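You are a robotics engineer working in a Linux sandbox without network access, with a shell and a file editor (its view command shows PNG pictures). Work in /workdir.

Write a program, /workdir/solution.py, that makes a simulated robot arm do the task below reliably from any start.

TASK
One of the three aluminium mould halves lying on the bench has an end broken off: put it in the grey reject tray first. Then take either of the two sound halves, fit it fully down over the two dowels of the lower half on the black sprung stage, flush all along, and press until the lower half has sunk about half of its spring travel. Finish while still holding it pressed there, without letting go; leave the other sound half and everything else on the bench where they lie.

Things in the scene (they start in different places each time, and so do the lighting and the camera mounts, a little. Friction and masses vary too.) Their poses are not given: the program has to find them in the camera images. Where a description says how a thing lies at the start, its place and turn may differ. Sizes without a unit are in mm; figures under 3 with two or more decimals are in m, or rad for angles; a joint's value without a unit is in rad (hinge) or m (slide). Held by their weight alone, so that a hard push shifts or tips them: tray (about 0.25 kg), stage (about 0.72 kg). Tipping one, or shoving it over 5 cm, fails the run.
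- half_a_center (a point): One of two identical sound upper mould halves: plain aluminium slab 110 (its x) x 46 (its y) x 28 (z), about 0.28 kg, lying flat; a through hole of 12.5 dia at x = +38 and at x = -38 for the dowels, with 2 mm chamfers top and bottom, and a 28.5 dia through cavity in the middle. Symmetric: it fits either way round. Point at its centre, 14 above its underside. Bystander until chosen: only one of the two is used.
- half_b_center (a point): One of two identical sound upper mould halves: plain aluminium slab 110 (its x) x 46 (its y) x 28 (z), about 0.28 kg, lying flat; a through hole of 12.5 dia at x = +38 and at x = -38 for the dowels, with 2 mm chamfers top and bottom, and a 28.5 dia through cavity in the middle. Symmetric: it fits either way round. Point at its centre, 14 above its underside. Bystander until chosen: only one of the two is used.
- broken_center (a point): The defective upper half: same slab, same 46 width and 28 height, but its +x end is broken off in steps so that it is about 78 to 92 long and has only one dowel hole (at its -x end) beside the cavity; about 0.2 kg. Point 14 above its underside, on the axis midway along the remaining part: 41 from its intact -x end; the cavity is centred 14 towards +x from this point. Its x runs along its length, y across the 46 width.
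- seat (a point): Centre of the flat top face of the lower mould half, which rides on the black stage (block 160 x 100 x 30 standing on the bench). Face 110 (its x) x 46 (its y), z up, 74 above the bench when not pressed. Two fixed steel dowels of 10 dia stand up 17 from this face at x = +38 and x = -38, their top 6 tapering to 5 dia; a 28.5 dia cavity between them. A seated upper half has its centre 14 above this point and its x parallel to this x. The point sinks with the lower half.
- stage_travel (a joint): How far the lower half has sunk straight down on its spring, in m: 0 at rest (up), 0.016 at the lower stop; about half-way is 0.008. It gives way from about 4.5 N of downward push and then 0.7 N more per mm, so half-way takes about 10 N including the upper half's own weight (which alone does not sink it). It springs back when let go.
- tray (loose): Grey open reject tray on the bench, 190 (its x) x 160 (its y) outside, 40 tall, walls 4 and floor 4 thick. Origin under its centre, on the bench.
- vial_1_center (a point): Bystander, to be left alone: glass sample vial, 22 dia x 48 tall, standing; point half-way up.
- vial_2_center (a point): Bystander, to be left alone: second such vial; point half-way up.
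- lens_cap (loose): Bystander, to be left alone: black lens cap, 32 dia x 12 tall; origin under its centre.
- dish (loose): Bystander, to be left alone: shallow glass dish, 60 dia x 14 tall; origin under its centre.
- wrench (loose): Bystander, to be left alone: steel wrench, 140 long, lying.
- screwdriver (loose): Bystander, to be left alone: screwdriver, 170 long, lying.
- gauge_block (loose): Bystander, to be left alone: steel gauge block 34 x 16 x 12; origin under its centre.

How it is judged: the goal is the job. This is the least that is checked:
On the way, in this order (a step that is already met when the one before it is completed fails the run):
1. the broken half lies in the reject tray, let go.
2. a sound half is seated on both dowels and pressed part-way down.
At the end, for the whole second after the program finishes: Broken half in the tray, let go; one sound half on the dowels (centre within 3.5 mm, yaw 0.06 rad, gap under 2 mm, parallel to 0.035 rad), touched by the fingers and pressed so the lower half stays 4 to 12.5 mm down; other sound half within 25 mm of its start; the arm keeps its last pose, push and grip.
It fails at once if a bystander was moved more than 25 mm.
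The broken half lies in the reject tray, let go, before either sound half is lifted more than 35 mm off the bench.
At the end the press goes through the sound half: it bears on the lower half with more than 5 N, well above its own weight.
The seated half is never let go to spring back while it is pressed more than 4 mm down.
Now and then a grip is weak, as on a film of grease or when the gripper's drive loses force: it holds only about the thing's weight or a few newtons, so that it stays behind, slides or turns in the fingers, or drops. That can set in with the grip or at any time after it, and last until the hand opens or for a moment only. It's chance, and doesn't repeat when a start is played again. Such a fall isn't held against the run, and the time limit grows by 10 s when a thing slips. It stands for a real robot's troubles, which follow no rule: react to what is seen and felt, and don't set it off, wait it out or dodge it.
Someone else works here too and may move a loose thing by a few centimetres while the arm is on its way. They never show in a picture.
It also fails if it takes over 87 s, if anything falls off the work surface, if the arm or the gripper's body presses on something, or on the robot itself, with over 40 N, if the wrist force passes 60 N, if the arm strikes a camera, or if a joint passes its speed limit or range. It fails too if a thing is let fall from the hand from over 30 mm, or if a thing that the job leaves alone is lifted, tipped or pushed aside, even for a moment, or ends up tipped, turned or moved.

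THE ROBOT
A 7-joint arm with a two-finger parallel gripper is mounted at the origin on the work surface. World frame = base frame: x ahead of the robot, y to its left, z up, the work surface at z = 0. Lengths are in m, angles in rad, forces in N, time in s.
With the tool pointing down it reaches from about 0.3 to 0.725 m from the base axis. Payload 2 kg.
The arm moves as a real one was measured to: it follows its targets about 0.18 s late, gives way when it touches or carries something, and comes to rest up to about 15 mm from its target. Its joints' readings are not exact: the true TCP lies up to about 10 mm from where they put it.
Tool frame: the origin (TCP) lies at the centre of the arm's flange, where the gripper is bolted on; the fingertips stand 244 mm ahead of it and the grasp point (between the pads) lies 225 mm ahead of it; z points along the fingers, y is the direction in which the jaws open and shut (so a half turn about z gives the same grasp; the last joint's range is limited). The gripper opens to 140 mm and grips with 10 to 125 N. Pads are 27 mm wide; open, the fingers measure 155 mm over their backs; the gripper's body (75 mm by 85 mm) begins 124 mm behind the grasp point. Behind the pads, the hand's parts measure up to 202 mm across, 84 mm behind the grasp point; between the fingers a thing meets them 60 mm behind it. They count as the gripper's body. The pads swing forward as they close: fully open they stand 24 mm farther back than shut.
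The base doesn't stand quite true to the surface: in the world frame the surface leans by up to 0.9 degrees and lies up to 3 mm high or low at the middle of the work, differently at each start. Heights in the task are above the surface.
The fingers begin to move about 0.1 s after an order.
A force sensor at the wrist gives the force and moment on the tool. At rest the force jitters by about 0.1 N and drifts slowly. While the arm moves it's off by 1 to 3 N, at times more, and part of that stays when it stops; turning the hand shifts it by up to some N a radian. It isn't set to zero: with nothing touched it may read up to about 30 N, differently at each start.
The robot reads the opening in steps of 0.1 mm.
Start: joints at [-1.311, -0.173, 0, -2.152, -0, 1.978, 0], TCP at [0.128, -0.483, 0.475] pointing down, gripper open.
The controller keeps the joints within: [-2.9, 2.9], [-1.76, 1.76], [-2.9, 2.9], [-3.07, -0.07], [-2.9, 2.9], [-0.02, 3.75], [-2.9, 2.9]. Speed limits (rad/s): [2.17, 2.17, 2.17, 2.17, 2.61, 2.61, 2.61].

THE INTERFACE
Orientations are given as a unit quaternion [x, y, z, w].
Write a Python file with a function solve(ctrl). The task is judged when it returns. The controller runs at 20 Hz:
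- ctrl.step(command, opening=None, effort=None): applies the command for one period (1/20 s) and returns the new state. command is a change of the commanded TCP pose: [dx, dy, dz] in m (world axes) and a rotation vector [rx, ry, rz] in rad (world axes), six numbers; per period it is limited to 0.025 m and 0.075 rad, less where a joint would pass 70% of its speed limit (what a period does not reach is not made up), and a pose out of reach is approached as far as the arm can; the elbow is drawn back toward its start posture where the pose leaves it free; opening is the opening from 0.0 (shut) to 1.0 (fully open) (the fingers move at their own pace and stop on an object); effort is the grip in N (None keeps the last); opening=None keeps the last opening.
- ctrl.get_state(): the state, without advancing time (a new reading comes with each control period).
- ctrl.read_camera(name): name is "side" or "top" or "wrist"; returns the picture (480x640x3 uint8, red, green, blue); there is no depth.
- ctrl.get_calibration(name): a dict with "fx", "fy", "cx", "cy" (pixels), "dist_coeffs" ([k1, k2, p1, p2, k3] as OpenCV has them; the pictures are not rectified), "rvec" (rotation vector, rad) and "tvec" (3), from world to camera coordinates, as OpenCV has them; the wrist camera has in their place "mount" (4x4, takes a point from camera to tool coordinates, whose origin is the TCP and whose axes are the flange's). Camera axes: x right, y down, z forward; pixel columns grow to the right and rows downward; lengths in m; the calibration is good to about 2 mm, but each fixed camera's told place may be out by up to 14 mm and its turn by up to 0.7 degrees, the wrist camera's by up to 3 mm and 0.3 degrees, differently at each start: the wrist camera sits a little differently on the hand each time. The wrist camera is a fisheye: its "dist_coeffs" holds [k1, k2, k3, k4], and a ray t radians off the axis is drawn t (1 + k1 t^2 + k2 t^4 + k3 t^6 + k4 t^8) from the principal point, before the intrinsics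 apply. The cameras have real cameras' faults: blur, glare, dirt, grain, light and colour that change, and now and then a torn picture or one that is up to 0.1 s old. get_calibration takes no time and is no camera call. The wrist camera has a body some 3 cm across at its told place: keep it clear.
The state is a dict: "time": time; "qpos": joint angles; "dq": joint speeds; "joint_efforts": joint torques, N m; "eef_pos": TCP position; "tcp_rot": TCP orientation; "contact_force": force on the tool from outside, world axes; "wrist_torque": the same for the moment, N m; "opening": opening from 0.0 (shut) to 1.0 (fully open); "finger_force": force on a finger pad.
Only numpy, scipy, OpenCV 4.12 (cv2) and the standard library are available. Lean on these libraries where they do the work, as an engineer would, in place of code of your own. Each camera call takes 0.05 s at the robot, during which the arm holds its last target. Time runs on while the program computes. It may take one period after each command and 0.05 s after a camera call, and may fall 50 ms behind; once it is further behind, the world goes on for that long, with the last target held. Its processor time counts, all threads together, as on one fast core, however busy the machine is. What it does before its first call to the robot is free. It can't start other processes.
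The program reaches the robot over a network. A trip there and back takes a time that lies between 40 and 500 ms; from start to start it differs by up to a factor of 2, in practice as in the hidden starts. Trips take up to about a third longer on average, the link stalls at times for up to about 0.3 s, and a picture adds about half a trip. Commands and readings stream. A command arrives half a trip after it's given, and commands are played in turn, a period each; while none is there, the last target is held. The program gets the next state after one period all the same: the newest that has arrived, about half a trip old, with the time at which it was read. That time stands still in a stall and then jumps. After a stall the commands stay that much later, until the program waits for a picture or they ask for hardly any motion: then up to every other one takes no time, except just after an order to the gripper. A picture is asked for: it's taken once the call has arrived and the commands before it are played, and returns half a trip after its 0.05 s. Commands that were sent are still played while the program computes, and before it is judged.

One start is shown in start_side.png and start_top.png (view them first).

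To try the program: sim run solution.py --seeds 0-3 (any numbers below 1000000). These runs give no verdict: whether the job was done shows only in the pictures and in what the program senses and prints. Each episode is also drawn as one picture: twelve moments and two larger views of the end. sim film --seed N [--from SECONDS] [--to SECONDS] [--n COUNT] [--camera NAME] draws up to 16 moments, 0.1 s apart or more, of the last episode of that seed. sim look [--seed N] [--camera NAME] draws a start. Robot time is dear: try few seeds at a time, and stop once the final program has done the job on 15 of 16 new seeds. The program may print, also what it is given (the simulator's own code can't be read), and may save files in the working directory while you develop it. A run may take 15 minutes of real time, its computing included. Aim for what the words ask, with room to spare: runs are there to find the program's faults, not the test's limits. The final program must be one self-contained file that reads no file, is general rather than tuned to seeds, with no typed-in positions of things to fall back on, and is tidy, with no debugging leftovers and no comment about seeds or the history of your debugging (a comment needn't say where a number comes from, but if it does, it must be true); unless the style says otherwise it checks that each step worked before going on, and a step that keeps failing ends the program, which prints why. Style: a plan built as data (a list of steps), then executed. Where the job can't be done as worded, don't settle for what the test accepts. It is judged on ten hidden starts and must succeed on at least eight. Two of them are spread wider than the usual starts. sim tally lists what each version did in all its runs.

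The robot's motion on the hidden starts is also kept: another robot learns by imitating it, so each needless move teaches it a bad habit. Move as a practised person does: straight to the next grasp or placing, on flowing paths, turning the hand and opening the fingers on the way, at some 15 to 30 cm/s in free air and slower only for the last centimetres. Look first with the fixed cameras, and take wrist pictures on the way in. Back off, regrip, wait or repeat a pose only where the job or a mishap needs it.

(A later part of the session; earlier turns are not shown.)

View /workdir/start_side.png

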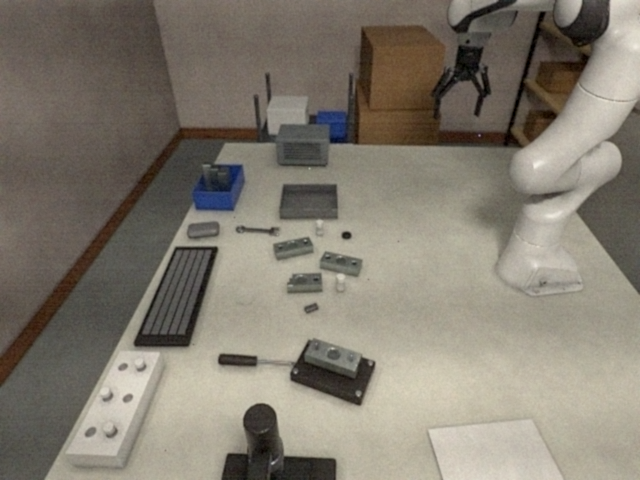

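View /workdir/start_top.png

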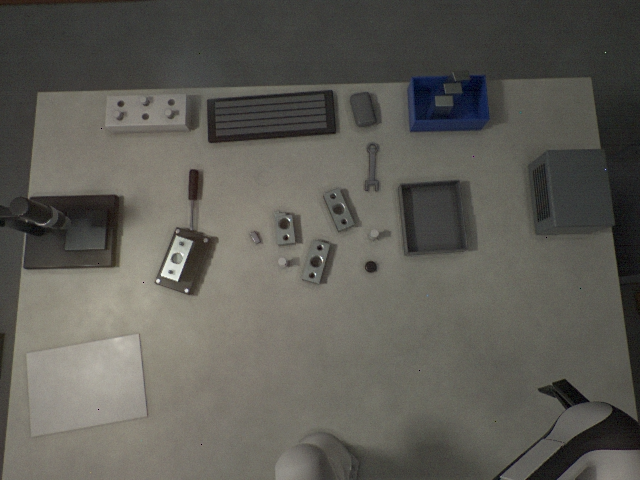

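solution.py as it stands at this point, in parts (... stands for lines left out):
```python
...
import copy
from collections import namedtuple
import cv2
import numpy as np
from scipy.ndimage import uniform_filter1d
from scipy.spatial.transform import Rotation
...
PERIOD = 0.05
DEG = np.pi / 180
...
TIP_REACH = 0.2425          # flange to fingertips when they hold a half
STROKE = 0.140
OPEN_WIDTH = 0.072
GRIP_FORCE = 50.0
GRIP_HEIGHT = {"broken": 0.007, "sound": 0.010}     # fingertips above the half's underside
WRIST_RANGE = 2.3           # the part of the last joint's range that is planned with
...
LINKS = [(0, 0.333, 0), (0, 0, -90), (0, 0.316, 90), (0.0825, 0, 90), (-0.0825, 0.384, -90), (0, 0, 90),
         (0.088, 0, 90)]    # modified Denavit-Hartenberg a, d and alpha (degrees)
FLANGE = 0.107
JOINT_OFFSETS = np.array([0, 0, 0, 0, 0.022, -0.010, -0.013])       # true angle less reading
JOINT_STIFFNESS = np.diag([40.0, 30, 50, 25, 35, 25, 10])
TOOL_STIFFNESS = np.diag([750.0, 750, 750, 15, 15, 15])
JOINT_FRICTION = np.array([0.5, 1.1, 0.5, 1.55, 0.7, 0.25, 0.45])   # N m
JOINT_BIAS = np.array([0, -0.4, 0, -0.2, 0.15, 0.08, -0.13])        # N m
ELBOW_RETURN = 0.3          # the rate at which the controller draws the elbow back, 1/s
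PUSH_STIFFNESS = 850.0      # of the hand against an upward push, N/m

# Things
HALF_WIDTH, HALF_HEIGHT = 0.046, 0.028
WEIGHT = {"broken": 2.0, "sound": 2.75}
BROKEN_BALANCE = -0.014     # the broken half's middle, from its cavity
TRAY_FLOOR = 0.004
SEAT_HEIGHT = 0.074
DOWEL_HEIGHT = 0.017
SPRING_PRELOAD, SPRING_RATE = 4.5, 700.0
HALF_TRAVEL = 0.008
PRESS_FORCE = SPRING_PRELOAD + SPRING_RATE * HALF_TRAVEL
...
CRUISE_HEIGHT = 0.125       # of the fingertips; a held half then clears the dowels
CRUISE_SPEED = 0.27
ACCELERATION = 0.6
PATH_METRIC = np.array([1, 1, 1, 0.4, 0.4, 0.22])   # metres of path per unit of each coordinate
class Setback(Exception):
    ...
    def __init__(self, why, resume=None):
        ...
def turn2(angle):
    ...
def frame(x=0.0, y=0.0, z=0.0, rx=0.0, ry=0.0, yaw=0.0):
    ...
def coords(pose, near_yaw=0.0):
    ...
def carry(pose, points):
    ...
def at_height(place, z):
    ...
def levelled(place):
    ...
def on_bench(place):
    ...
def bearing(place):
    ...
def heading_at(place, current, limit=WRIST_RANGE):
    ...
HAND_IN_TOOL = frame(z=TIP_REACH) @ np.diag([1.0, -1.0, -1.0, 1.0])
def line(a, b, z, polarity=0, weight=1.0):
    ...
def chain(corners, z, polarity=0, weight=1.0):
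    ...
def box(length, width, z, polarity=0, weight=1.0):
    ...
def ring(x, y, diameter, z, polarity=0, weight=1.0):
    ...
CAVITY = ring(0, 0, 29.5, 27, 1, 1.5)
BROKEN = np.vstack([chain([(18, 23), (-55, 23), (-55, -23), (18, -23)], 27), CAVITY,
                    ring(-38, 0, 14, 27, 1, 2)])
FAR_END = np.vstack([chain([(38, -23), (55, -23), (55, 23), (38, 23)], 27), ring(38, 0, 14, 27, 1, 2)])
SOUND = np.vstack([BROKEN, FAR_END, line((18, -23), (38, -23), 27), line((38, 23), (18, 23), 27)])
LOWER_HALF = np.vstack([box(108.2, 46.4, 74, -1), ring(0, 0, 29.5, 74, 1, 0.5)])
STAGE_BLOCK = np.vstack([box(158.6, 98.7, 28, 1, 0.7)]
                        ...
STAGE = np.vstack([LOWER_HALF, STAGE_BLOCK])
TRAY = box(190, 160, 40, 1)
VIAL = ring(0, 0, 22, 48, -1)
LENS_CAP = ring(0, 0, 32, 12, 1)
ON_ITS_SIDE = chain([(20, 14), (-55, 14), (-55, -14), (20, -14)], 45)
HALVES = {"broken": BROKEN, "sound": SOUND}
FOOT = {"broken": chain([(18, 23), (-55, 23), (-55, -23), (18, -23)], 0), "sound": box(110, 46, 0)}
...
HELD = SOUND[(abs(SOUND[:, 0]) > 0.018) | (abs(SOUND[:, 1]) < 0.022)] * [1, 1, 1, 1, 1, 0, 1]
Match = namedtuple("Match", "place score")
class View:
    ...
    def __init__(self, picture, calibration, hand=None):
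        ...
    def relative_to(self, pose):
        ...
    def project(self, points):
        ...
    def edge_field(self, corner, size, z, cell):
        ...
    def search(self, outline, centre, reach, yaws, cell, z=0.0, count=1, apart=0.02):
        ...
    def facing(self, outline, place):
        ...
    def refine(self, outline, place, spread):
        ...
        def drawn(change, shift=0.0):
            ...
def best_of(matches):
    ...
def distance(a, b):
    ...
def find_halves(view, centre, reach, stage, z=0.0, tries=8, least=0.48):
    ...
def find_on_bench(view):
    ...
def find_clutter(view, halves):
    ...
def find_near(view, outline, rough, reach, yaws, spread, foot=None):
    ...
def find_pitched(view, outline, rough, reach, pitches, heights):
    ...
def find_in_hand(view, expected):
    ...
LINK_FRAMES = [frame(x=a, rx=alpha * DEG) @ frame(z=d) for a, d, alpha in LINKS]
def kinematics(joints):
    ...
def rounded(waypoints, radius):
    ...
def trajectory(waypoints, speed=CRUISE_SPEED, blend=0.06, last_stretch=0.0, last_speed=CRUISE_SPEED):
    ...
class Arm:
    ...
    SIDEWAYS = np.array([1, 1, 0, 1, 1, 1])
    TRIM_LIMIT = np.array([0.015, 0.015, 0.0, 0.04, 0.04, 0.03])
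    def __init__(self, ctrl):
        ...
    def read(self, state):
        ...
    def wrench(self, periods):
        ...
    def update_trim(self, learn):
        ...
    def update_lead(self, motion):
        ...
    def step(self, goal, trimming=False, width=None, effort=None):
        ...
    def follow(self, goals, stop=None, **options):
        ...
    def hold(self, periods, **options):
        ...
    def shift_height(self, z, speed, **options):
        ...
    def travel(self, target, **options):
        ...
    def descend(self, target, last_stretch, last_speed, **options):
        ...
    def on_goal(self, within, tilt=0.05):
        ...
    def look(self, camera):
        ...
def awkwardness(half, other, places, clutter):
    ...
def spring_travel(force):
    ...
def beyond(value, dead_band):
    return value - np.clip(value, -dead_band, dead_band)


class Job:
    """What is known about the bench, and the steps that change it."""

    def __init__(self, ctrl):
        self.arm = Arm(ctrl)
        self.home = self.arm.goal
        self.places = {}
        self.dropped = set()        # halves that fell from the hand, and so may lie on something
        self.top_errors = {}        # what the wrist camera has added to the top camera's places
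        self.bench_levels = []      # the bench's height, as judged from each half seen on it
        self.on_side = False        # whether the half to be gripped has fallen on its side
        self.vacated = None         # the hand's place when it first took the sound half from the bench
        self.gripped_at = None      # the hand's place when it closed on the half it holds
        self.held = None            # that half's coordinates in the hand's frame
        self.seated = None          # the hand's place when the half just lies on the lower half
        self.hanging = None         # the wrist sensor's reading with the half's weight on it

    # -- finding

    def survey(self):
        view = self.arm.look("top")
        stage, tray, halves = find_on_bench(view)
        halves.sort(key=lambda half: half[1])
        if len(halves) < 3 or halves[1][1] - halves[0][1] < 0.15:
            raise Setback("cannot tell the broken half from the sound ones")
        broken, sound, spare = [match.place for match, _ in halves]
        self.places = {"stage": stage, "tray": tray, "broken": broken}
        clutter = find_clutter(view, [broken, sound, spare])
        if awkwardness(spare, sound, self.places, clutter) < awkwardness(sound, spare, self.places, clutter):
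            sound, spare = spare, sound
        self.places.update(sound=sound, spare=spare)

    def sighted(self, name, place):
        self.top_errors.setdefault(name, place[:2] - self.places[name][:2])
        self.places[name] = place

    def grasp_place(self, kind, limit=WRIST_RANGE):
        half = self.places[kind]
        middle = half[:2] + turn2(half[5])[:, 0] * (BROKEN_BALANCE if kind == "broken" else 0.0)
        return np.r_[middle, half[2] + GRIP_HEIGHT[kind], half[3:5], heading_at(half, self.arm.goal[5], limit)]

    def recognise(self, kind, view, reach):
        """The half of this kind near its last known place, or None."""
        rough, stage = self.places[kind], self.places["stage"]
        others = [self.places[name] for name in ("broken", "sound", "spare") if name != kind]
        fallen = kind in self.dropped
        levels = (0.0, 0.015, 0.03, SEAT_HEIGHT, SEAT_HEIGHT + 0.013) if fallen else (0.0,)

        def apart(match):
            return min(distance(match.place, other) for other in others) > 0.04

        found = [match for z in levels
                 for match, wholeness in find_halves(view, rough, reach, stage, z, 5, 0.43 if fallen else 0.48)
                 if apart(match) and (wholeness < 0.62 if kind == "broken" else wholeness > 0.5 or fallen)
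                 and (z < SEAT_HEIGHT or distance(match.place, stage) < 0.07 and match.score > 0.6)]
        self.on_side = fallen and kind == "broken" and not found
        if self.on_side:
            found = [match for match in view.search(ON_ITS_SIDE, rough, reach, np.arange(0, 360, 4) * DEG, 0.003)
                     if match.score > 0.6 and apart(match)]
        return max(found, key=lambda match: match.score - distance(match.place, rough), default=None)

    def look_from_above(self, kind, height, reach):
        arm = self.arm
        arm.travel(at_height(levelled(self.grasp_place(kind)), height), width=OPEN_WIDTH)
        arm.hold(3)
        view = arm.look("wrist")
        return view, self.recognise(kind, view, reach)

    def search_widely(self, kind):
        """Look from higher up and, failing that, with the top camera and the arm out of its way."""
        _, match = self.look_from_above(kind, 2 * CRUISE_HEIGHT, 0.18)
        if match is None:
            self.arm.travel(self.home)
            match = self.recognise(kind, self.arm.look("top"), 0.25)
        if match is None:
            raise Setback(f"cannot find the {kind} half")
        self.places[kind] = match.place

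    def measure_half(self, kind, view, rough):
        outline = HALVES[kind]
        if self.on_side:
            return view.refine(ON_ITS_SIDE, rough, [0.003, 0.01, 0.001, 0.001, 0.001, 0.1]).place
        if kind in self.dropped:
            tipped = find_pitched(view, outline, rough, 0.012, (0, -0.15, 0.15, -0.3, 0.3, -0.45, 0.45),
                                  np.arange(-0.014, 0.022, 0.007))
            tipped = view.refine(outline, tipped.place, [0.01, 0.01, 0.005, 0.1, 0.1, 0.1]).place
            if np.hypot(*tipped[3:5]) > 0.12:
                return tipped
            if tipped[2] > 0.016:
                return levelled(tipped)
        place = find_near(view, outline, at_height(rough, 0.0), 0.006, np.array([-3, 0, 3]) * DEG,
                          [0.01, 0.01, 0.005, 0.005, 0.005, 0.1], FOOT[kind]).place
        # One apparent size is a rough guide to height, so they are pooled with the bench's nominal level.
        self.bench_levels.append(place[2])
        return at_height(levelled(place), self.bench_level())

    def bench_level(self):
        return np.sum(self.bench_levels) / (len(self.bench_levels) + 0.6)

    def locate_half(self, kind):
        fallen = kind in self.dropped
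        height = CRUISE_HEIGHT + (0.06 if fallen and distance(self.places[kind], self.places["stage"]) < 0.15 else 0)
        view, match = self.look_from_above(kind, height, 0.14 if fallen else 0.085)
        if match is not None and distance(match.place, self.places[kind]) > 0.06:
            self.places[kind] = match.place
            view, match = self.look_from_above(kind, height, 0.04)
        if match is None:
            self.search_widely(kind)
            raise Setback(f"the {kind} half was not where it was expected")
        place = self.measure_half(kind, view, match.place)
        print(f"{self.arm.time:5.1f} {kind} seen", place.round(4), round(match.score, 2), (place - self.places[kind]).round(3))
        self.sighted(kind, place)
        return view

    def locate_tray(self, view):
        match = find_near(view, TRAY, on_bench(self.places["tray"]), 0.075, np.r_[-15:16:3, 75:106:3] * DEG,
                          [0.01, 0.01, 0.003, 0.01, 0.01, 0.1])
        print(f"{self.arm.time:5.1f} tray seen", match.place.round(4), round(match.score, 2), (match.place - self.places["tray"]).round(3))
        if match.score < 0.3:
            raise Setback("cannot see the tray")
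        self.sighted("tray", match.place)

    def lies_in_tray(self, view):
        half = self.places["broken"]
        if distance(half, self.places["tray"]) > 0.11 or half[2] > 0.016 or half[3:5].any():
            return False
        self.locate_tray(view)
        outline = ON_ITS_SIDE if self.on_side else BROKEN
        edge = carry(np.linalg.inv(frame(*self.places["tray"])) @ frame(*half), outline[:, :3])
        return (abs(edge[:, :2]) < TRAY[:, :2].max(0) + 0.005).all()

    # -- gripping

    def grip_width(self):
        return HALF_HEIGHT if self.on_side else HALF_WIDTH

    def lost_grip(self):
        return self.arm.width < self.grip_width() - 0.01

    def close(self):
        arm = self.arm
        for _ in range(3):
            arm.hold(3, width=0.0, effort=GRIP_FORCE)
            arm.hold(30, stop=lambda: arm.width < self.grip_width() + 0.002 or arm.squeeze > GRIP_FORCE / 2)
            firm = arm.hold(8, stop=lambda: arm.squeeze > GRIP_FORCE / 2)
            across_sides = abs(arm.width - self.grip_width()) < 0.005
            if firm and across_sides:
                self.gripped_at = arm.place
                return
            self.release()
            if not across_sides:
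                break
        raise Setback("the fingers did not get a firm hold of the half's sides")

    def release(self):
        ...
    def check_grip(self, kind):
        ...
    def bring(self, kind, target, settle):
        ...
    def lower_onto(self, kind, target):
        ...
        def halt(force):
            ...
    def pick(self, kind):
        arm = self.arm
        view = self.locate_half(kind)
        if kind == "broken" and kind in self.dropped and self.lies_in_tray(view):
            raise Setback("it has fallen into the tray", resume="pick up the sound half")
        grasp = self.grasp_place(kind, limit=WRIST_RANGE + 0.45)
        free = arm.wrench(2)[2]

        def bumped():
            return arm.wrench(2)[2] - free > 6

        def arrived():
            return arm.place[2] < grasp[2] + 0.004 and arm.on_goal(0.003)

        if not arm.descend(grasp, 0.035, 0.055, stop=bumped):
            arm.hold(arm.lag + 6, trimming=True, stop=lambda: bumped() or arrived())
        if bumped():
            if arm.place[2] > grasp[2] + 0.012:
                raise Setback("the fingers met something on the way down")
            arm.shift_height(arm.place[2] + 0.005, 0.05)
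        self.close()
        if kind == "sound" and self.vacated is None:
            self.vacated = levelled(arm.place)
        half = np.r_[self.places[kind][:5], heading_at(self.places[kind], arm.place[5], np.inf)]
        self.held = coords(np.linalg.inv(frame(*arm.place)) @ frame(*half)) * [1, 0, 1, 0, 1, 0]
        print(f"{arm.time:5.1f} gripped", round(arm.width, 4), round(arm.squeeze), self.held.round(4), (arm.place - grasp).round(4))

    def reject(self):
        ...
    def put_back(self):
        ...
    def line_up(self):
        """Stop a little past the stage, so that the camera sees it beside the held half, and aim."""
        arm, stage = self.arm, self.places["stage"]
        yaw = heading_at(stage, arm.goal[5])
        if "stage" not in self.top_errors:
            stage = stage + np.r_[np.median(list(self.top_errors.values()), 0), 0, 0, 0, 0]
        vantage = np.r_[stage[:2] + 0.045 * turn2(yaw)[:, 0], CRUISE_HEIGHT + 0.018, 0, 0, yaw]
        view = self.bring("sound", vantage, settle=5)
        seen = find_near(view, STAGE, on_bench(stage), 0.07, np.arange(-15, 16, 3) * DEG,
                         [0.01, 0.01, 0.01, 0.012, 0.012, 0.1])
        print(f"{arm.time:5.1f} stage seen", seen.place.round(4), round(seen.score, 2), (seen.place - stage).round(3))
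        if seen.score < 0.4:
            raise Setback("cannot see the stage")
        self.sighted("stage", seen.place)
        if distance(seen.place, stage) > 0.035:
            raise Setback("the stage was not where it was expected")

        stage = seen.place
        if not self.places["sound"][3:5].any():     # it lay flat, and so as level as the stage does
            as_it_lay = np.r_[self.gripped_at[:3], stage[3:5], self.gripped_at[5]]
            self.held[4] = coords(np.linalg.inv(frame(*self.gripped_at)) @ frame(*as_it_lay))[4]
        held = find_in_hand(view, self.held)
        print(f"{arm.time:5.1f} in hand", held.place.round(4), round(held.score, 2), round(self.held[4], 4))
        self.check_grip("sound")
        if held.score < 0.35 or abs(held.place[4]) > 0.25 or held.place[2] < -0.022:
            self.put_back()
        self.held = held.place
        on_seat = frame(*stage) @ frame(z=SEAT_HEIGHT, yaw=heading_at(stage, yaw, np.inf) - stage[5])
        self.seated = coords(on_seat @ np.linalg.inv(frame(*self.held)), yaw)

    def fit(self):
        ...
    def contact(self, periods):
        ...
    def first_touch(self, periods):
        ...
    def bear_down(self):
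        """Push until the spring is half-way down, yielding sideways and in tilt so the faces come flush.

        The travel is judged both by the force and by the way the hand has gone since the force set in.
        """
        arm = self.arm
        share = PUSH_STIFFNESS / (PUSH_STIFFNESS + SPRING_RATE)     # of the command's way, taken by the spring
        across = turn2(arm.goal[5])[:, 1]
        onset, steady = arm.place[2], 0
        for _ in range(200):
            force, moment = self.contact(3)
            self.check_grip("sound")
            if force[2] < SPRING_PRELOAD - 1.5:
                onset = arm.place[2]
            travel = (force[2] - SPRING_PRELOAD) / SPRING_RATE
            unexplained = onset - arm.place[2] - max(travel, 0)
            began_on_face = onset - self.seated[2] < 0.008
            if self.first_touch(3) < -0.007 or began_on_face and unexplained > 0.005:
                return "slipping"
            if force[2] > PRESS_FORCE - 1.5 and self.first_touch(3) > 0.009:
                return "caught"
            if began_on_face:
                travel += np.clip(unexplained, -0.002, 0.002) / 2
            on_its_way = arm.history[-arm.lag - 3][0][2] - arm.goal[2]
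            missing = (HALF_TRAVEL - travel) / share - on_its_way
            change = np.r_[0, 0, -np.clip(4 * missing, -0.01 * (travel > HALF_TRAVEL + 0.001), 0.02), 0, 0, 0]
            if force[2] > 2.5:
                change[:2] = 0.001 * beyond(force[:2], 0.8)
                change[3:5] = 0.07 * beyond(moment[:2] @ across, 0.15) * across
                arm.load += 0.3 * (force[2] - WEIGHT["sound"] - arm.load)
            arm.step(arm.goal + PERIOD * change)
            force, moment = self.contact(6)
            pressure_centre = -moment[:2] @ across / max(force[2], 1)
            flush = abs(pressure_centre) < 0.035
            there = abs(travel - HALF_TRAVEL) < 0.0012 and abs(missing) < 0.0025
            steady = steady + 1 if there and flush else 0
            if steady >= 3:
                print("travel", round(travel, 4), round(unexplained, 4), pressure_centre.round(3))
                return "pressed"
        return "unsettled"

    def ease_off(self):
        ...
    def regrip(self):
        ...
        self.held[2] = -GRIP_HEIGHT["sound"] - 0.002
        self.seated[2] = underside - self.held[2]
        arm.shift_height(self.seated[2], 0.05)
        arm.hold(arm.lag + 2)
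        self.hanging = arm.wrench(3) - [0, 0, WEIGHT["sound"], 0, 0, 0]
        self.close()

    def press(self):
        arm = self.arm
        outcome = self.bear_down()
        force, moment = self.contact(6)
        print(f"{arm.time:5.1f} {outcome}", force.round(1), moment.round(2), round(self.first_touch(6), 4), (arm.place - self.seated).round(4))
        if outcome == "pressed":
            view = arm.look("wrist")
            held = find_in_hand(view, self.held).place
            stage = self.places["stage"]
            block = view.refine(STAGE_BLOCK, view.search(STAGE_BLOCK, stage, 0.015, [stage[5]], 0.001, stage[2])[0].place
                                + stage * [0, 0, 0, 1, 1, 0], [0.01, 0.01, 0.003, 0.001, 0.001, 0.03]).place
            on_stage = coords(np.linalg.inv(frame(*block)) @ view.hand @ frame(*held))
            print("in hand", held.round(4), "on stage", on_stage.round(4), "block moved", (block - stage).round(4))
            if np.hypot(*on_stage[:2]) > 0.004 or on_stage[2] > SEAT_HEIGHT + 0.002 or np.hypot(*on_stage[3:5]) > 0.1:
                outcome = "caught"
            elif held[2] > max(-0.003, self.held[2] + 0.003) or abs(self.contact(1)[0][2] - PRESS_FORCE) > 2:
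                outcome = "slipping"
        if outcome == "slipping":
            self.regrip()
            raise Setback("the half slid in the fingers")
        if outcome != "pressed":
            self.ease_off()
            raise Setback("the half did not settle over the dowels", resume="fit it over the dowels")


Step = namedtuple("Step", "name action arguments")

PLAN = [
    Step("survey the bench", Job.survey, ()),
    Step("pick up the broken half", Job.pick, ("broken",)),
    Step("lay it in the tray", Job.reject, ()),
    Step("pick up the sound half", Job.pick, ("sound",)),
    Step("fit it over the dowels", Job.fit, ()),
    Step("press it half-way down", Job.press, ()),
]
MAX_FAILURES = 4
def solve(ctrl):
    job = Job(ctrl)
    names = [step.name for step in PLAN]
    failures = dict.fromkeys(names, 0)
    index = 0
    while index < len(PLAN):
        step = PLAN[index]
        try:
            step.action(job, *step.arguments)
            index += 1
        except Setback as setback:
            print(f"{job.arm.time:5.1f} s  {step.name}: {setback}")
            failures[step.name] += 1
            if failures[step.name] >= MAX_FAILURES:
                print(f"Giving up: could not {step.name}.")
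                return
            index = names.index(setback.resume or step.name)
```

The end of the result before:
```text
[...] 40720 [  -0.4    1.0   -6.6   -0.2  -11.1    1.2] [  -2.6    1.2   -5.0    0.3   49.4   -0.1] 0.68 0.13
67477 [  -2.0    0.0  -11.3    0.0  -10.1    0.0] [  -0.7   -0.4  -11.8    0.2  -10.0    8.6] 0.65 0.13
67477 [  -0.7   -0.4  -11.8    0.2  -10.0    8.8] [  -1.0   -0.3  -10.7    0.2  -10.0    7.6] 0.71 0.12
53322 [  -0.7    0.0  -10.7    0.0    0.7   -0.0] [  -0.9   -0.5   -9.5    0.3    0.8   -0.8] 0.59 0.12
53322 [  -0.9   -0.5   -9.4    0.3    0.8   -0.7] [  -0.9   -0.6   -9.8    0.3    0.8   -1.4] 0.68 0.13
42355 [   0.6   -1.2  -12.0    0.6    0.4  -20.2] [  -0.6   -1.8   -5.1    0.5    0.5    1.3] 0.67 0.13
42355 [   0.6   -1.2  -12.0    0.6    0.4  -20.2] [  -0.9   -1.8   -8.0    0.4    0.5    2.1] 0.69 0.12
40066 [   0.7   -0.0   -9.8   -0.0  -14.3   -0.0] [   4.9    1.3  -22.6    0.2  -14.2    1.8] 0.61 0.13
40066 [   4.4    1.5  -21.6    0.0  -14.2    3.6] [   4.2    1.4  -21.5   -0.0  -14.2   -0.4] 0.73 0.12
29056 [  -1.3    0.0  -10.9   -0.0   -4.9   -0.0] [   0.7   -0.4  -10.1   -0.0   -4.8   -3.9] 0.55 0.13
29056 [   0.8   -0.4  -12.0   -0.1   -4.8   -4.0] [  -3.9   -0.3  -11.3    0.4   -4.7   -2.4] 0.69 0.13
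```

```bash
cd /workdir; python3 - <<'E'
import re
s=open('solution.py').read()
def rep(a,b):
    global s
    assert a in s,a
    s=s.replace(a,b)
def between(a,b,new):
    global s
    i=s.index(a); j=s.index(b,i); s=s[:i]+new+s[j:]
between('        self.on_side = False ','        self.vacated','')
between('        self.on_side = fallen','        return max(found','')
between('        if self.on_side:\n            return view.refine','        if kind in self.dropped','')
between('    def grip_width','    def lost_grip','')
s=s.replace('self.grip_width()','HALF_WIDTH')
rep('''        _, match = self.look_from_above(kind, 2 * CRUISE_HEIGHT, 0.18)
        if match is None:
''','''        view, match = self.look_from_above(kind, 2 * CRUISE_HEIGHT, 0.18)
        if match is None and kind == "broken" and kind in self.dropped:
            upright = view.search(ON_ITS_SIDE, self.places["tray"], 0.09, np.arange(0, 360, 4) * DEG, 0.003)[0]
            if upright.score > 0.75:
                self.pass_if_in_tray(view, upright.place, ON_ITS_SIDE, margin=0.003)
        if match is None:
''')
between('    def lies_in_tray','    # -- gripping','''    def pass_if_in_tray(self, view, half, outline, margin):
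        """Go on to the sound half if the broken one has fallen right inside the tray."""
        if distance(half, self.places["tray"]) > 0.11 or half[2] > 0.02 or half[3:5].any():
            return
        self.locate_tray(view)
        edge = carry(np.linalg.inv(frame(*self.places["tray"])) @ frame(*half), outline[:, :3])
        if (abs(edge[:, :2]) < TRAY[:, :2].max(0) - margin).all():
            self.places["broken"] = half
            raise Setback("it has fallen into the tray", resume="pick up the sound half")

''')
rep('''        if kind == "broken" and kind in self.dropped and self.lies_in_tray(view):
            raise Setback("it has fallen into the tray", resume="pick up the sound half")
''','''        if kind == "broken" and kind in self.dropped:
            self.pass_if_in_tray(view, self.places[kind], BROKEN, margin=-0.005)
''')
rep('''            if tipped[2] > 0.016:
                return levelled(tipped)
''','''            seat = self.places["stage"][2] + SEAT_HEIGHT
            if tipped[2] > 0.022:
                return at_height(levelled(tipped), seat if abs(tipped[2] - seat) < 0.01 else tipped[2])
''')
rep('or held.place[2] < -0.022:','or not -0.023 < held.place[2] < 0:')
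rep('missing = (HALF_TRAVEL - travel) / share','missing = (HALF_TRAVEL + 0.0004 - travel) / share')
rep('there = abs(travel - HALF_TRAVEL) < 0.0012 and abs(missing) < 0.0025','there = -0.0007 < travel - HALF_TRAVEL < 0.0015 and abs(missing) < 0.003')
s=''.join(l for l in s.splitlines(True) if not (l.strip().startswith('print(') and 'step.name' not in l))
between('    def press(self):','Step = namedtuple','''    def inspect(self):
        """Check in a wrist picture that the half lies on the lower half, and that it takes the press."""
        view, stage = self.arm.look("wrist"), self.places["stage"]
        held = find_in_hand(view, self.held).place
        block = view.search(STAGE_BLOCK, stage, 0.015, [stage[5]], 0.001, stage[2])[0].place
        block = view.refine(STAGE_BLOCK, np.r_[block[:3], stage[3:]], [0.01, 0.01, 0.003, 0.001, 0.001, 0.03]).place
        on_stage = coords(np.linalg.inv(frame(*block)) @ view.hand @ frame(*held))
        off_centre = np.hypot(*on_stage[:2])
        if off_centre > 0.004 or on_stage[2] > SEAT_HEIGHT + 0.002 or np.hypot(*on_stage[3:5]) > 0.1:
            return "caught"
        self.arm.hold(2)
        force = self.contact(3)[0][2]
        if held[2] > max(-0.003, self.held[2] + 0.003) or abs(force - PRESS_FORCE) > 2:
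            return "slipping"
        print(f"Seated {off_centre * 1e3:.1f} mm off centre and held down with {force:.1f} N, "
              f"about {spring_travel(force) * 1e3:.1f} mm of travel.")
        return "pressed"

    def press(self):
        outcome = self.bear_down()
        if outcome == "pressed":
            outcome = self.inspect()
        if outcome == "slipping":
            self.regrip()
            raise Setback("the half slid in the fingers")
        if outcome != "pressed":
            self.ease_off()
            raise Setback("the half did not settle over the dowels", resume="fit it over the dowels")


''')
rep('''            step.action(job, *step.arguments)
''','''            step.action(job, *step.arguments)
            print(f"{job.arm.time:5.1f} s  {step.name}: done")
''')
open('solution.py','w').write(s)
E
awk 'length>120{print FILENAME": "FNR}' solution.py; sed -n '/^class Arm/,$p' solution.py
```

```text
class Arm:
    """Moves the hand's frame, allowing for the arm's give under load and for its joints' friction."""

    SIDEWAYS = np.array([1, 1, 0, 1, 1, 1])
    TRIM_LIMIT = np.array([0.015, 0.015, 0.0, 0.04, 0.04, 0.03])

    def __init__(self, ctrl):
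        self.ctrl = ctrl
        self.calibration = {name: ctrl.get_calibration(name) for name in ("top", "wrist")}
        self.goal = np.zeros(6)
        self.wrenches = []
        self.read(ctrl.get_state())
        self.start_joints = self.joints
        self.goal = self.place.copy()
        self.trim = np.zeros(6)
        self.sliding = np.zeros(7)  # which way friction drags on each joint, -1 to 1
        self.lead = np.zeros(6)
        self.load = 0.0             # the upward force the hand is expected to bear
        self.sent = frame(*(self.goal - self.misreading)) @ np.linalg.inv(HAND_IN_TOOL)
        self.picture_times = []
        self.lag = 10               # periods from a command to the reading that shows it
        self.history = [(self.goal, self.trim)] * 40

    def read(self, state):
        tool = frame(*state["eef_pos"])
        tool[:3, :3] = Rotation.from_quat(state["tcp_rot"]).as_matrix()
        self.joints = np.array(state["qpos"])
        hand, self.flange_jacobian, self.jacobian = kinematics(self.joints + JOINT_OFFSETS)
        self.place = coords(hand, self.goal[5])
        self.misreading = self.place - coords(tool @ HAND_IN_TOOL, self.place[5])
        self.width = state["opening"] * STROKE
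        self.squeeze = state["finger_force"]
        self.time = state["time"]
        self.wrenches.append(np.r_[state["contact_force"], state["wrist_torque"]])

    def wrench(self, periods):
        """The mean force and moment at the flange, with the sensor's unknown zero in them."""
        return np.mean(self.wrenches[-periods:], 0)

    def update_trim(self, learn):
        """Judge the reading against the command it answers, so that the delay causes no overshoot."""
        window = np.array([goal for goal, _ in self.history[-self.lag - 2:]])
        drift = np.linalg.norm(np.ptp(window, axis=0) * PATH_METRIC * self.SIDEWAYS)
        goal, trim = self.history[-self.lag]
        if learn and drift < 0.003:
            wanted = trim + goal - self.place
            self.trim = np.clip(self.trim + 0.25 * (wanted - self.trim), -self.TRIM_LIMIT, self.TRIM_LIMIT)
        elif drift > 0.02:
            self.trim = 0.85 * self.trim

    def update_lead(self, motion):
        """How far the command must lead the goal to overcome the joints' friction and the load."""
        inverse = np.linalg.pinv(self.jacobian)
        elbow = (np.eye(7) - inverse @ self.jacobian) @ (self.start_joints - self.joints) * ELBOW_RETURN * PERIOD
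        self.sliding = np.clip(self.sliding + (inverse @ motion + elbow) / 0.003, -1, 1)
        stiffness = JOINT_STIFFNESS + self.flange_jacobian.T @ TOOL_STIFFNESS @ self.flange_jacobian
        give = self.jacobian @ np.linalg.inv(stiffness)
        lead = give @ (JOINT_FRICTION * self.sliding + JOINT_BIAS)
        lead -= give @ self.jacobian[2] * self.load * self.SIDEWAYS
        self.lead = self.lead + 0.4 * (lead - self.lead)

    def step(self, goal, trimming=False, width=None, effort=None):
        self.update_trim(trimming)
        self.update_lead(goal - self.goal)
        self.goal = goal
        self.history.append((goal, self.trim))
        tool = frame(*(goal + self.lead + self.trim - self.misreading)) @ np.linalg.inv(HAND_IN_TOOL)
        turn = Rotation.from_matrix(tool[:3, :3] @ self.sent[:3, :3].T).as_rotvec()
        command = np.r_[tool[:3, 3] - self.sent[:3, 3], turn]
        self.sent = tool
        self.read(self.ctrl.step(command, opening=None if width is None else width / STROKE, effort=effort))

    def follow(self, goals, stop=None, **options):
        """Play the goals, a period each. Returns whether `stop` cut that short."""
        for goal in goals:
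            self.step(goal, **options)
            if stop and stop():
                return True
        return False

    def hold(self, periods, **options):
        return self.follow([self.goal] * periods, **options)

    def shift_height(self, z, speed, **options):
        return self.follow(trajectory([self.goal, at_height(self.goal, z)], speed), **options)

    def travel(self, target, **options):
        """Go to a place at cruising height or above, rising straight up first if the hand is low."""
        via = [] if self.goal[2] > CRUISE_HEIGHT - 0.002 else [
            at_height(self.goal, max(CRUISE_HEIGHT, self.goal[2] + 0.06))]
        return self.follow(trajectory([self.goal, *via, target], last_stretch=0.008, last_speed=0.04), **options)

    def descend(self, target, last_stretch, last_speed, **options):
        """Line up over a place while still high, then come straight down on it, slowly at the end."""
        over = at_height(target, max(self.goal[2] - 0.02, target[2] + last_stretch))
        path = trajectory([self.goal, over, target], 0.18, 0.02, last_stretch, last_speed)
        return self.follow(path, trimming=True, **options)

    def on_goal(self, within, tilt=0.05):
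        error = self.goal - self.place
        return np.hypot(*error[:2]) < within and np.hypot(*error[3:5]) < tilt

    def look(self, camera):
        asked = self.time
        picture = self.ctrl.read_camera(camera)
        self.read(self.ctrl.get_state())
        self.picture_times.append(self.time - asked)
        trip = max(np.median(self.picture_times) - PERIOD, 0) / 1.5
        self.lag = int(np.clip(round((trip + 0.2) / PERIOD), 5, 16))
        self.history += [self.history[-1]] * (self.lag - 3)
        return View(picture, self.calibration[camera], frame(*self.place) if camera == "wrist" else None)


# ---------------------------------------------------------------- the job

def awkwardness(half, other, places, clutter):
    """The cost of choosing a sound half: little room for the fingers, a long way, a long reach."""
    solid = np.vstack([carry(frame(*place), outline[:, :3])[:, :2] for place, outline
                       in ((other, SOUND), (places["stage"], STAGE_BLOCK), (places["tray"], TRAY))])
    obstacles = np.vstack([np.c_[solid, np.zeros(len(solid))]]
                          + [np.r_[place[:2], radius] for place, radius in clutter])
    local = abs((obstacles[:, :2] - half[:2]) @ turn2(half[5]))
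    room = (np.linalg.norm((local - [0.014, OPEN_WIDTH / 2 + 0.008]).clip(0), axis=1) - obstacles[:, 2]).min()
    way = distance(half, places["tray"]) + distance(half, places["stage"])
    turn = abs((half[5] - places["stage"][5] + np.pi / 2) % np.pi - np.pi / 2)
    return 30 * max(0.025 - room, 0) + way + 0.05 * turn + 5 * max(np.hypot(*half[:2]) - 0.68, 0)


def spring_travel(force):
    return max(force - SPRING_PRELOAD, 0) / SPRING_RATE


def beyond(value, dead_band):
    return value - np.clip(value, -dead_band, dead_band)


class Job:
    """What is known about the bench, and the steps that change it."""

    def __init__(self, ctrl):
        self.arm = Arm(ctrl)
        self.home = self.arm.goal
        self.places = {}
        self.dropped = set()        # halves that fell from the hand, and so may lie on something
        self.top_errors = {}        # what the wrist camera has added to the top camera's places
        self.bench_levels = []      # the bench's height, as judged from each half seen on it
        self.vacated = None         # the hand's place when it first took the sound half from the bench
        self.gripped_at = None      # the hand's place when it closed on the half it holds
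        self.held = None            # that half's coordinates in the hand's frame
        self.seated = None          # the hand's place when the half just lies on the lower half
        self.hanging = None         # the wrist sensor's reading with the half's weight on it

    # -- finding

    def survey(self):
        view = self.arm.look("top")
        stage, tray, halves = find_on_bench(view)
        halves.sort(key=lambda half: half[1])
        if len(halves) < 3 or halves[1][1] - halves[0][1] < 0.15:
            raise Setback("cannot tell the broken half from the sound ones")
        broken, sound, spare = [match.place for match, _ in halves]
        self.places = {"stage": stage, "tray": tray, "broken": broken}
        clutter = find_clutter(view, [broken, sound, spare])
        if awkwardness(spare, sound, self.places, clutter) < awkwardness(sound, spare, self.places, clutter):
            sound, spare = spare, sound
        self.places.update(sound=sound, spare=spare)

    def sighted(self, name, place):
        self.top_errors.setdefault(name, place[:2] - self.places[name][:2])
        self.places[name] = place

    def grasp_place(self, kind, limit=WRIST_RANGE):
        half = self.places[kind]
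        middle = half[:2] + turn2(half[5])[:, 0] * (BROKEN_BALANCE if kind == "broken" else 0.0)
        return np.r_[middle, half[2] + GRIP_HEIGHT[kind], half[3:5], heading_at(half, self.arm.goal[5], limit)]

    def recognise(self, kind, view, reach):
        """The half of this kind near its last known place, or None."""
        rough, stage = self.places[kind], self.places["stage"]
        others = [self.places[name] for name in ("broken", "sound", "spare") if name != kind]
        fallen = kind in self.dropped
        levels = (0.0, 0.015, 0.03, SEAT_HEIGHT, SEAT_HEIGHT + 0.013) if fallen else (0.0,)

        def apart(match):
            return min(distance(match.place, other) for other in others) > 0.04

        found = [match for z in levels
                 for match, wholeness in find_halves(view, rough, reach, stage, z, 5, 0.43 if fallen else 0.48)
                 if apart(match) and (wholeness < 0.62 if kind == "broken" else wholeness > 0.5 or fallen)
                 and (z < SEAT_HEIGHT or distance(match.place, stage) < 0.07 and match.score > 0.6)]
        return max(found, key=lambda match: match.score - distance(match.place, rough), default=None)

    def look_from_above(self, kind, height, reach):
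        arm = self.arm
        arm.travel(at_height(levelled(self.grasp_place(kind)), height), width=OPEN_WIDTH)
        arm.hold(3)
        view = arm.look("wrist")
        return view, self.recognise(kind, view, reach)

    def search_widely(self, kind):
        """Look from higher up and, failing that, with the top camera and the arm out of its way."""
        view, match = self.look_from_above(kind, 2 * CRUISE_HEIGHT, 0.18)
        if match is None and kind == "broken" and kind in self.dropped:
            upright = view.search(ON_ITS_SIDE, self.places["tray"], 0.09, np.arange(0, 360, 4) * DEG, 0.003)[0]
            if upright.score > 0.75:
                self.pass_if_in_tray(view, upright.place, ON_ITS_SIDE, margin=0.003)
        if match is None:
            self.arm.travel(self.home)
            match = self.recognise(kind, self.arm.look("top"), 0.25)
        if match is None:
            raise Setback(f"cannot find the {kind} half")
        self.places[kind] = match.place

    def measure_half(self, kind, view, rough):
        outline = HALVES[kind]
        if kind in self.dropped:
            tipped = find_pitched(view, outline, rough, 0.012, (0, -0.15, 0.15, -0.3, 0.3, -0.45, 0.45),
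                                  np.arange(-0.014, 0.022, 0.007))
            tipped = view.refine(outline, tipped.place, [0.01, 0.01, 0.005, 0.1, 0.1, 0.1]).place
            if np.hypot(*tipped[3:5]) > 0.12:
                return tipped
            seat = self.places["stage"][2] + SEAT_HEIGHT
            if tipped[2] > 0.022:
                return at_height(levelled(tipped), seat if abs(tipped[2] - seat) < 0.01 else tipped[2])
        place = find_near(view, outline, at_height(rough, 0.0), 0.006, np.array([-3, 0, 3]) * DEG,
                          [0.01, 0.01, 0.005, 0.005, 0.005, 0.1], FOOT[kind]).place
        # One apparent size is a rough guide to height, so they are pooled with the bench's nominal level.
        self.bench_levels.append(place[2])
        return at_height(levelled(place), self.bench_level())

    def bench_level(self):
        return np.sum(self.bench_levels) / (len(self.bench_levels) + 0.6)

    def locate_half(self, kind):
        fallen = kind in self.dropped
        height = CRUISE_HEIGHT + (0.06 if fallen and distance(self.places[kind], self.places["stage"]) < 0.15 else 0)
        view, match = self.look_from_above(kind, height, 0.14 if fallen else 0.085)
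        if match is not None and distance(match.place, self.places[kind]) > 0.06:
            self.places[kind] = match.place
            view, match = self.look_from_above(kind, height, 0.04)
        if match is None:
            self.search_widely(kind)
            raise Setback(f"the {kind} half was not where it was expected")
        place = self.measure_half(kind, view, match.place)
        self.sighted(kind, place)
        return view

    def locate_tray(self, view):
        match = find_near(view, TRAY, on_bench(self.places["tray"]), 0.075, np.r_[-15:16:3, 75:106:3] * DEG,
                          [0.01, 0.01, 0.003, 0.01, 0.01, 0.1])
        if match.score < 0.3:
            raise Setback("cannot see the tray")
        self.sighted("tray", match.place)

    def pass_if_in_tray(self, view, half, outline, margin):
        """Go on to the sound half if the broken one has fallen right inside the tray."""
        if distance(half, self.places["tray"]) > 0.11 or half[2] > 0.02 or half[3:5].any():
            return
        self.locate_tray(view)
        edge = carry(np.linalg.inv(frame(*self.places["tray"])) @ frame(*half), outline[:, :3])
        if (abs(edge[:, :2]) < TRAY[:, :2].max(0) - margin).all():
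            self.places["broken"] = half
            raise Setback("it has fallen into the tray", resume="pick up the sound half")

    # -- gripping

    def lost_grip(self):
        return self.arm.width < HALF_WIDTH - 0.01

    def close(self):
        arm = self.arm
        for _ in range(3):
            arm.hold(3, width=0.0, effort=GRIP_FORCE)
            arm.hold(30, stop=lambda: arm.width < HALF_WIDTH + 0.002 or arm.squeeze > GRIP_FORCE / 2)
            firm = arm.hold(8, stop=lambda: arm.squeeze > GRIP_FORCE / 2)
            across_sides = abs(arm.width - HALF_WIDTH) < 0.005
            if firm and across_sides:
                self.gripped_at = arm.place
                return
            self.release()
            if not across_sides:
                break
        raise Setback("the fingers did not get a firm hold of the half's sides")

    def release(self):
        arm = self.arm
        arm.load = 0.0
        if not arm.hold(30, width=OPEN_WIDTH, stop=lambda: arm.width > HALF_WIDTH + 0.008):
            raise Setback("the fingers did not open")

    def check_grip(self, kind):
        if self.lost_grip():
            arm = self.arm
            arm.load = 0.0
            self.dropped.add(kind)
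            self.places[kind] = on_bench(arm.place)
            raise Setback(f"the {kind} half slipped out of the hand", resume=f"pick up the {kind} half")

    def bring(self, kind, target, settle):
        """Carry the held half to a place and take a wrist picture there."""
        arm = self.arm
        arm.load = -WEIGHT[kind]
        if not arm.travel(target, stop=self.lost_grip):
            arm.hold(settle, stop=self.lost_grip)
        self.check_grip(kind)
        return arm.look("wrist")

    def lower_onto(self, kind, target):
        """Lower the held half until it rests on something. Returns how far above the target that is."""
        arm = self.arm
        hanging = arm.wrench(2)[2]

        def halt(force):
            return lambda: arm.wrench(2)[2] - hanging > force or self.lost_grip()

        resting = halt(WEIGHT[kind] + 0.5)
        if not arm.descend(at_height(target, target[2] - 0.001), 0.025, 0.05, stop=halt(8)):
            arm.hold(arm.lag + 4, stop=lambda: resting() or arm.place[2] < target[2] + 0.001)
        self.check_grip(kind)
        return arm.place[2] - target[2]

    # -- the steps

    def pick(self, kind):
        arm = self.arm
        view = self.locate_half(kind)
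        if kind == "broken" and kind in self.dropped:
            self.pass_if_in_tray(view, self.places[kind], BROKEN, margin=-0.005)
        grasp = self.grasp_place(kind, limit=WRIST_RANGE + 0.45)
        free = arm.wrench(2)[2]

        def bumped():
            return arm.wrench(2)[2] - free > 6

        def arrived():
            return arm.place[2] < grasp[2] + 0.004 and arm.on_goal(0.003)

        if not arm.descend(grasp, 0.035, 0.055, stop=bumped):
            arm.hold(arm.lag + 6, trimming=True, stop=lambda: bumped() or arrived())
        if bumped():
            if arm.place[2] > grasp[2] + 0.012:
                raise Setback("the fingers met something on the way down")
            arm.shift_height(arm.place[2] + 0.005, 0.05)
        self.close()
        if kind == "sound" and self.vacated is None:
            self.vacated = levelled(arm.place)
        half = np.r_[self.places[kind][:5], heading_at(self.places[kind], arm.place[5], np.inf)]
        self.held = coords(np.linalg.inv(frame(*arm.place)) @ frame(*half)) * [1, 0, 1, 0, 1, 0]

    def reject(self):
        arm, tray = self.arm, self.places["tray"]
        yaw = (arm.goal[5] + heading_at(self.places["sound"], arm.goal[5])) / 2
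        yaw = np.clip(yaw, bearing(tray) - WRIST_RANGE, bearing(tray) + WRIST_RANGE)
        self.locate_tray(self.bring("broken", np.r_[tray[:2], CRUISE_HEIGHT, 0, 0, yaw], settle=0))
        down = np.r_[self.places["tray"][:2], self.bench_level() + TRAY_FLOOR - self.held[2], 0, 0, yaw]
        if self.lower_onto("broken", down) > 0.024:
            raise Setback("it came to rest above the tray's floor")
        self.release()
        self.places["broken"] = on_bench(down)

    def put_back(self):
        """Lay the sound half down where it was first taken, to take it afresh."""
        self.arm.travel(at_height(self.vacated, CRUISE_HEIGHT + 0.02))
        self.lower_onto("sound", self.vacated)
        self.release()
        self.places["sound"] = on_bench(self.vacated)
        raise Setback("the half has shifted too far in the fingers", resume="pick up the sound half")

    def line_up(self):
        """Stop a little past the stage, so that the camera sees it beside the held half, and aim."""
        arm, stage = self.arm, self.places["stage"]
        yaw = heading_at(stage, arm.goal[5])
        if "stage" not in self.top_errors:
            stage = stage + np.r_[np.median(list(self.top_errors.values()), 0), 0, 0, 0, 0]
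        vantage = np.r_[stage[:2] + 0.045 * turn2(yaw)[:, 0], CRUISE_HEIGHT + 0.018, 0, 0, yaw]
        view = self.bring("sound", vantage, settle=5)
        seen = find_near(view, STAGE, on_bench(stage), 0.07, np.arange(-15, 16, 3) * DEG,
                         [0.01, 0.01, 0.01, 0.012, 0.012, 0.1])
        if seen.score < 0.4:
            raise Setback("cannot see the stage")
        self.sighted("stage", seen.place)
        if distance(seen.place, stage) > 0.035:
            raise Setback("the stage was not where it was expected")

        stage = seen.place
        if not self.places["sound"][3:5].any():     # it lay flat, and so as level as the stage does
            as_it_lay = np.r_[self.gripped_at[:3], stage[3:5], self.gripped_at[5]]
            self.held[4] = coords(np.linalg.inv(frame(*self.gripped_at)) @ frame(*as_it_lay))[4]
        held = find_in_hand(view, self.held)
        self.check_grip("sound")
        if held.score < 0.35 or abs(held.place[4]) > 0.25 or not -0.023 < held.place[2] < 0:
            self.put_back()
        self.held = held.place
        on_seat = frame(*stage) @ frame(z=SEAT_HEIGHT, yaw=heading_at(stage, yaw, np.inf) - stage[5])
        self.seated = coords(on_seat @ np.linalg.inv(frame(*self.held)), yaw)

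    def fit(self):
        """Come down to just above the dowels, and go on only once the hand is where it should be."""
        arm = self.arm
        self.line_up()
        self.hanging = arm.wrench(2)
        tips = self.seated[2] + DOWEL_HEIGHT
        if not arm.descend(at_height(self.seated, tips + 0.014), 0.012, 0.02, stop=self.lost_grip):
            in_free_air = arm.wrench(10)
            if abs(in_free_air[2] - self.hanging[2]) < 1.5:
                self.hanging = in_free_air
            for _ in range(90):
                if self.lost_grip() or arm.goal[2] < tips - 0.002 or self.contact(3)[0][2] > 1.5:
                    break
                speed = 0.02 if arm.on_goal(0.0025) else 0.012 if arm.goal[2] > tips + 0.008 else 0.002
                arm.step(at_height(arm.goal, arm.goal[2] - speed * PERIOD), trimming=True)
        self.check_grip("sound")

    def contact(self, periods):
        """The force on the held half from the lower half, and its moment about the half's centre."""
        wrench = self.arm.wrench(periods) - self.hanging
        lever = frame(*self.arm.place)[:3, :3] @ (self.held[:3] - [0, 0, TIP_REACH])
        return wrench[:3], wrench[3:] - np.cross(lever, wrench[:3])

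    def first_touch(self, periods):
        """Where the half met the spring, above the seat, going by the hand's height and the force."""
        return self.arm.place[2] + spring_travel(self.contact(periods)[0][2]) - self.seated[2]

    def bear_down(self):
        """Push until the spring is half-way down, yielding sideways and in tilt so the faces come flush.

        The travel is judged both by the force and by the way the hand has gone since the force set in.
        """
        arm = self.arm
        share = PUSH_STIFFNESS / (PUSH_STIFFNESS + SPRING_RATE)     # of the command's way, taken by the spring
        across = turn2(arm.goal[5])[:, 1]
        onset, steady = arm.place[2], 0
        for _ in range(200):
            force, moment = self.contact(3)
            self.check_grip("sound")
            if force[2] < SPRING_PRELOAD - 1.5:
                onset = arm.place[2]
            travel = (force[2] - SPRING_PRELOAD) / SPRING_RATE
            unexplained = onset - arm.place[2] - max(travel, 0)
            began_on_face = onset - self.seated[2] < 0.008
            if self.first_touch(3) < -0.007 or began_on_face and unexplained > 0.005:
                return "slipping"
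            if force[2] > PRESS_FORCE - 1.5 and self.first_touch(3) > 0.009:
                return "caught"
            if began_on_face:
                travel += np.clip(unexplained, -0.002, 0.002) / 2
            on_its_way = arm.history[-arm.lag - 3][0][2] - arm.goal[2]
            missing = (HALF_TRAVEL + 0.0004 - travel) / share - on_its_way
            change = np.r_[0, 0, -np.clip(4 * missing, -0.01 * (travel > HALF_TRAVEL + 0.001), 0.02), 0, 0, 0]
            if force[2] > 2.5:
                change[:2] = 0.001 * beyond(force[:2], 0.8)
                change[3:5] = 0.07 * beyond(moment[:2] @ across, 0.15) * across
                arm.load += 0.3 * (force[2] - WEIGHT["sound"] - arm.load)
            arm.step(arm.goal + PERIOD * change)
            force, moment = self.contact(6)
            pressure_centre = -moment[:2] @ across / max(force[2], 1)
            flush = abs(pressure_centre) < 0.035
            there = -0.0007 < travel - HALF_TRAVEL < 0.0015 and abs(missing) < 0.003
            steady = steady + 1 if there and flush else 0
            if steady >= 3:
                return "pressed"
        return "unsettled"

    def ease_off(self):
        """Let the lower half rise gently to its rest."""
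        arm = self.arm
        force = self.contact(3)[0][2]
        arm.load = 0.0
        arm.shift_height(arm.place[2] + spring_travel(force) + 0.002, 0.03)
        arm.hold(arm.lag + 2)

    def regrip(self):
        """Take a fresh hold of the half where it lies on the lower half."""
        arm = self.arm
        self.ease_off()
        self.release()
        underside = self.seated[2] + self.held[2]
        self.held[2] = -GRIP_HEIGHT["sound"] - 0.002
        self.seated[2] = underside - self.held[2]
        arm.shift_height(self.seated[2], 0.05)
        arm.hold(arm.lag + 2)
        self.hanging = arm.wrench(3) - [0, 0, WEIGHT["sound"], 0, 0, 0]
        self.close()

    def inspect(self):
        """Check in a wrist picture that the half lies on the lower half, and that it takes the press."""
        view, stage = self.arm.look("wrist"), self.places["stage"]
        held = find_in_hand(view, self.held).place
        block = view.search(STAGE_BLOCK, stage, 0.015, [stage[5]], 0.001, stage[2])[0].place
        block = view.refine(STAGE_BLOCK, np.r_[block[:3], stage[3:]], [0.01, 0.01, 0.003, 0.001, 0.001, 0.03]).place
        on_stage = coords(np.linalg.inv(frame(*block)) @ view.hand @ frame(*held))
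        off_centre = np.hypot(*on_stage[:2])
        if off_centre > 0.004 or on_stage[2] > SEAT_HEIGHT + 0.002 or np.hypot(*on_stage[3:5]) > 0.1:
            return "caught"
        self.arm.hold(2)
        force = self.contact(3)[0][2]
        if held[2] > max(-0.003, self.held[2] + 0.003) or abs(force - PRESS_FORCE) > 2:
            return "slipping"
        print(f"Seated {off_centre * 1e3:.1f} mm off centre and held down with {force:.1f} N, "
              f"about {spring_travel(force) * 1e3:.1f} mm of travel.")
        return "pressed"

    def press(self):
        outcome = self.bear_down()
        if outcome == "pressed":
            outcome = self.inspect()
        if outcome == "slipping":
            self.regrip()
            raise Setback("the half slid in the fingers")
        if outcome != "pressed":
            self.ease_off()
            raise Setback("the half did not settle over the dowels", resume="fit it over the dowels")


Step = namedtuple("Step", "name action arguments")

PLAN = [
    Step("survey the bench", Job.survey, ()),
    Step("pick up the broken half", Job.pick, ("broken",)),
    Step("lay it in the tray", Job.reject, ()),
    Step("pick up the sound half", Job.pick, ("sound",)),
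    Step("fit it over the dowels", Job.fit, ()),
    Step("press it half-way down", Job.press, ()),
]
MAX_FAILURES = 4


def solve(ctrl):
    job = Job(ctrl)
    names = [step.name for step in PLAN]
    failures = dict.fromkeys(names, 0)
    index = 0
    while index < len(PLAN):
        step = PLAN[index]
        try:
            step.action(job, *step.arguments)
            print(f"{job.arm.time:5.1f} s  {step.name}: done")
            index += 1
        except Setback as setback:
            print(f"{job.arm.time:5.1f} s  {step.name}: {setback}")
            failures[step.name] += 1
            if failures[step.name] >= MAX_FAILURES:
                print(f"Giving up: could not {step.name}.")
                return
            index = names.index(setback.resume or step.name)
```

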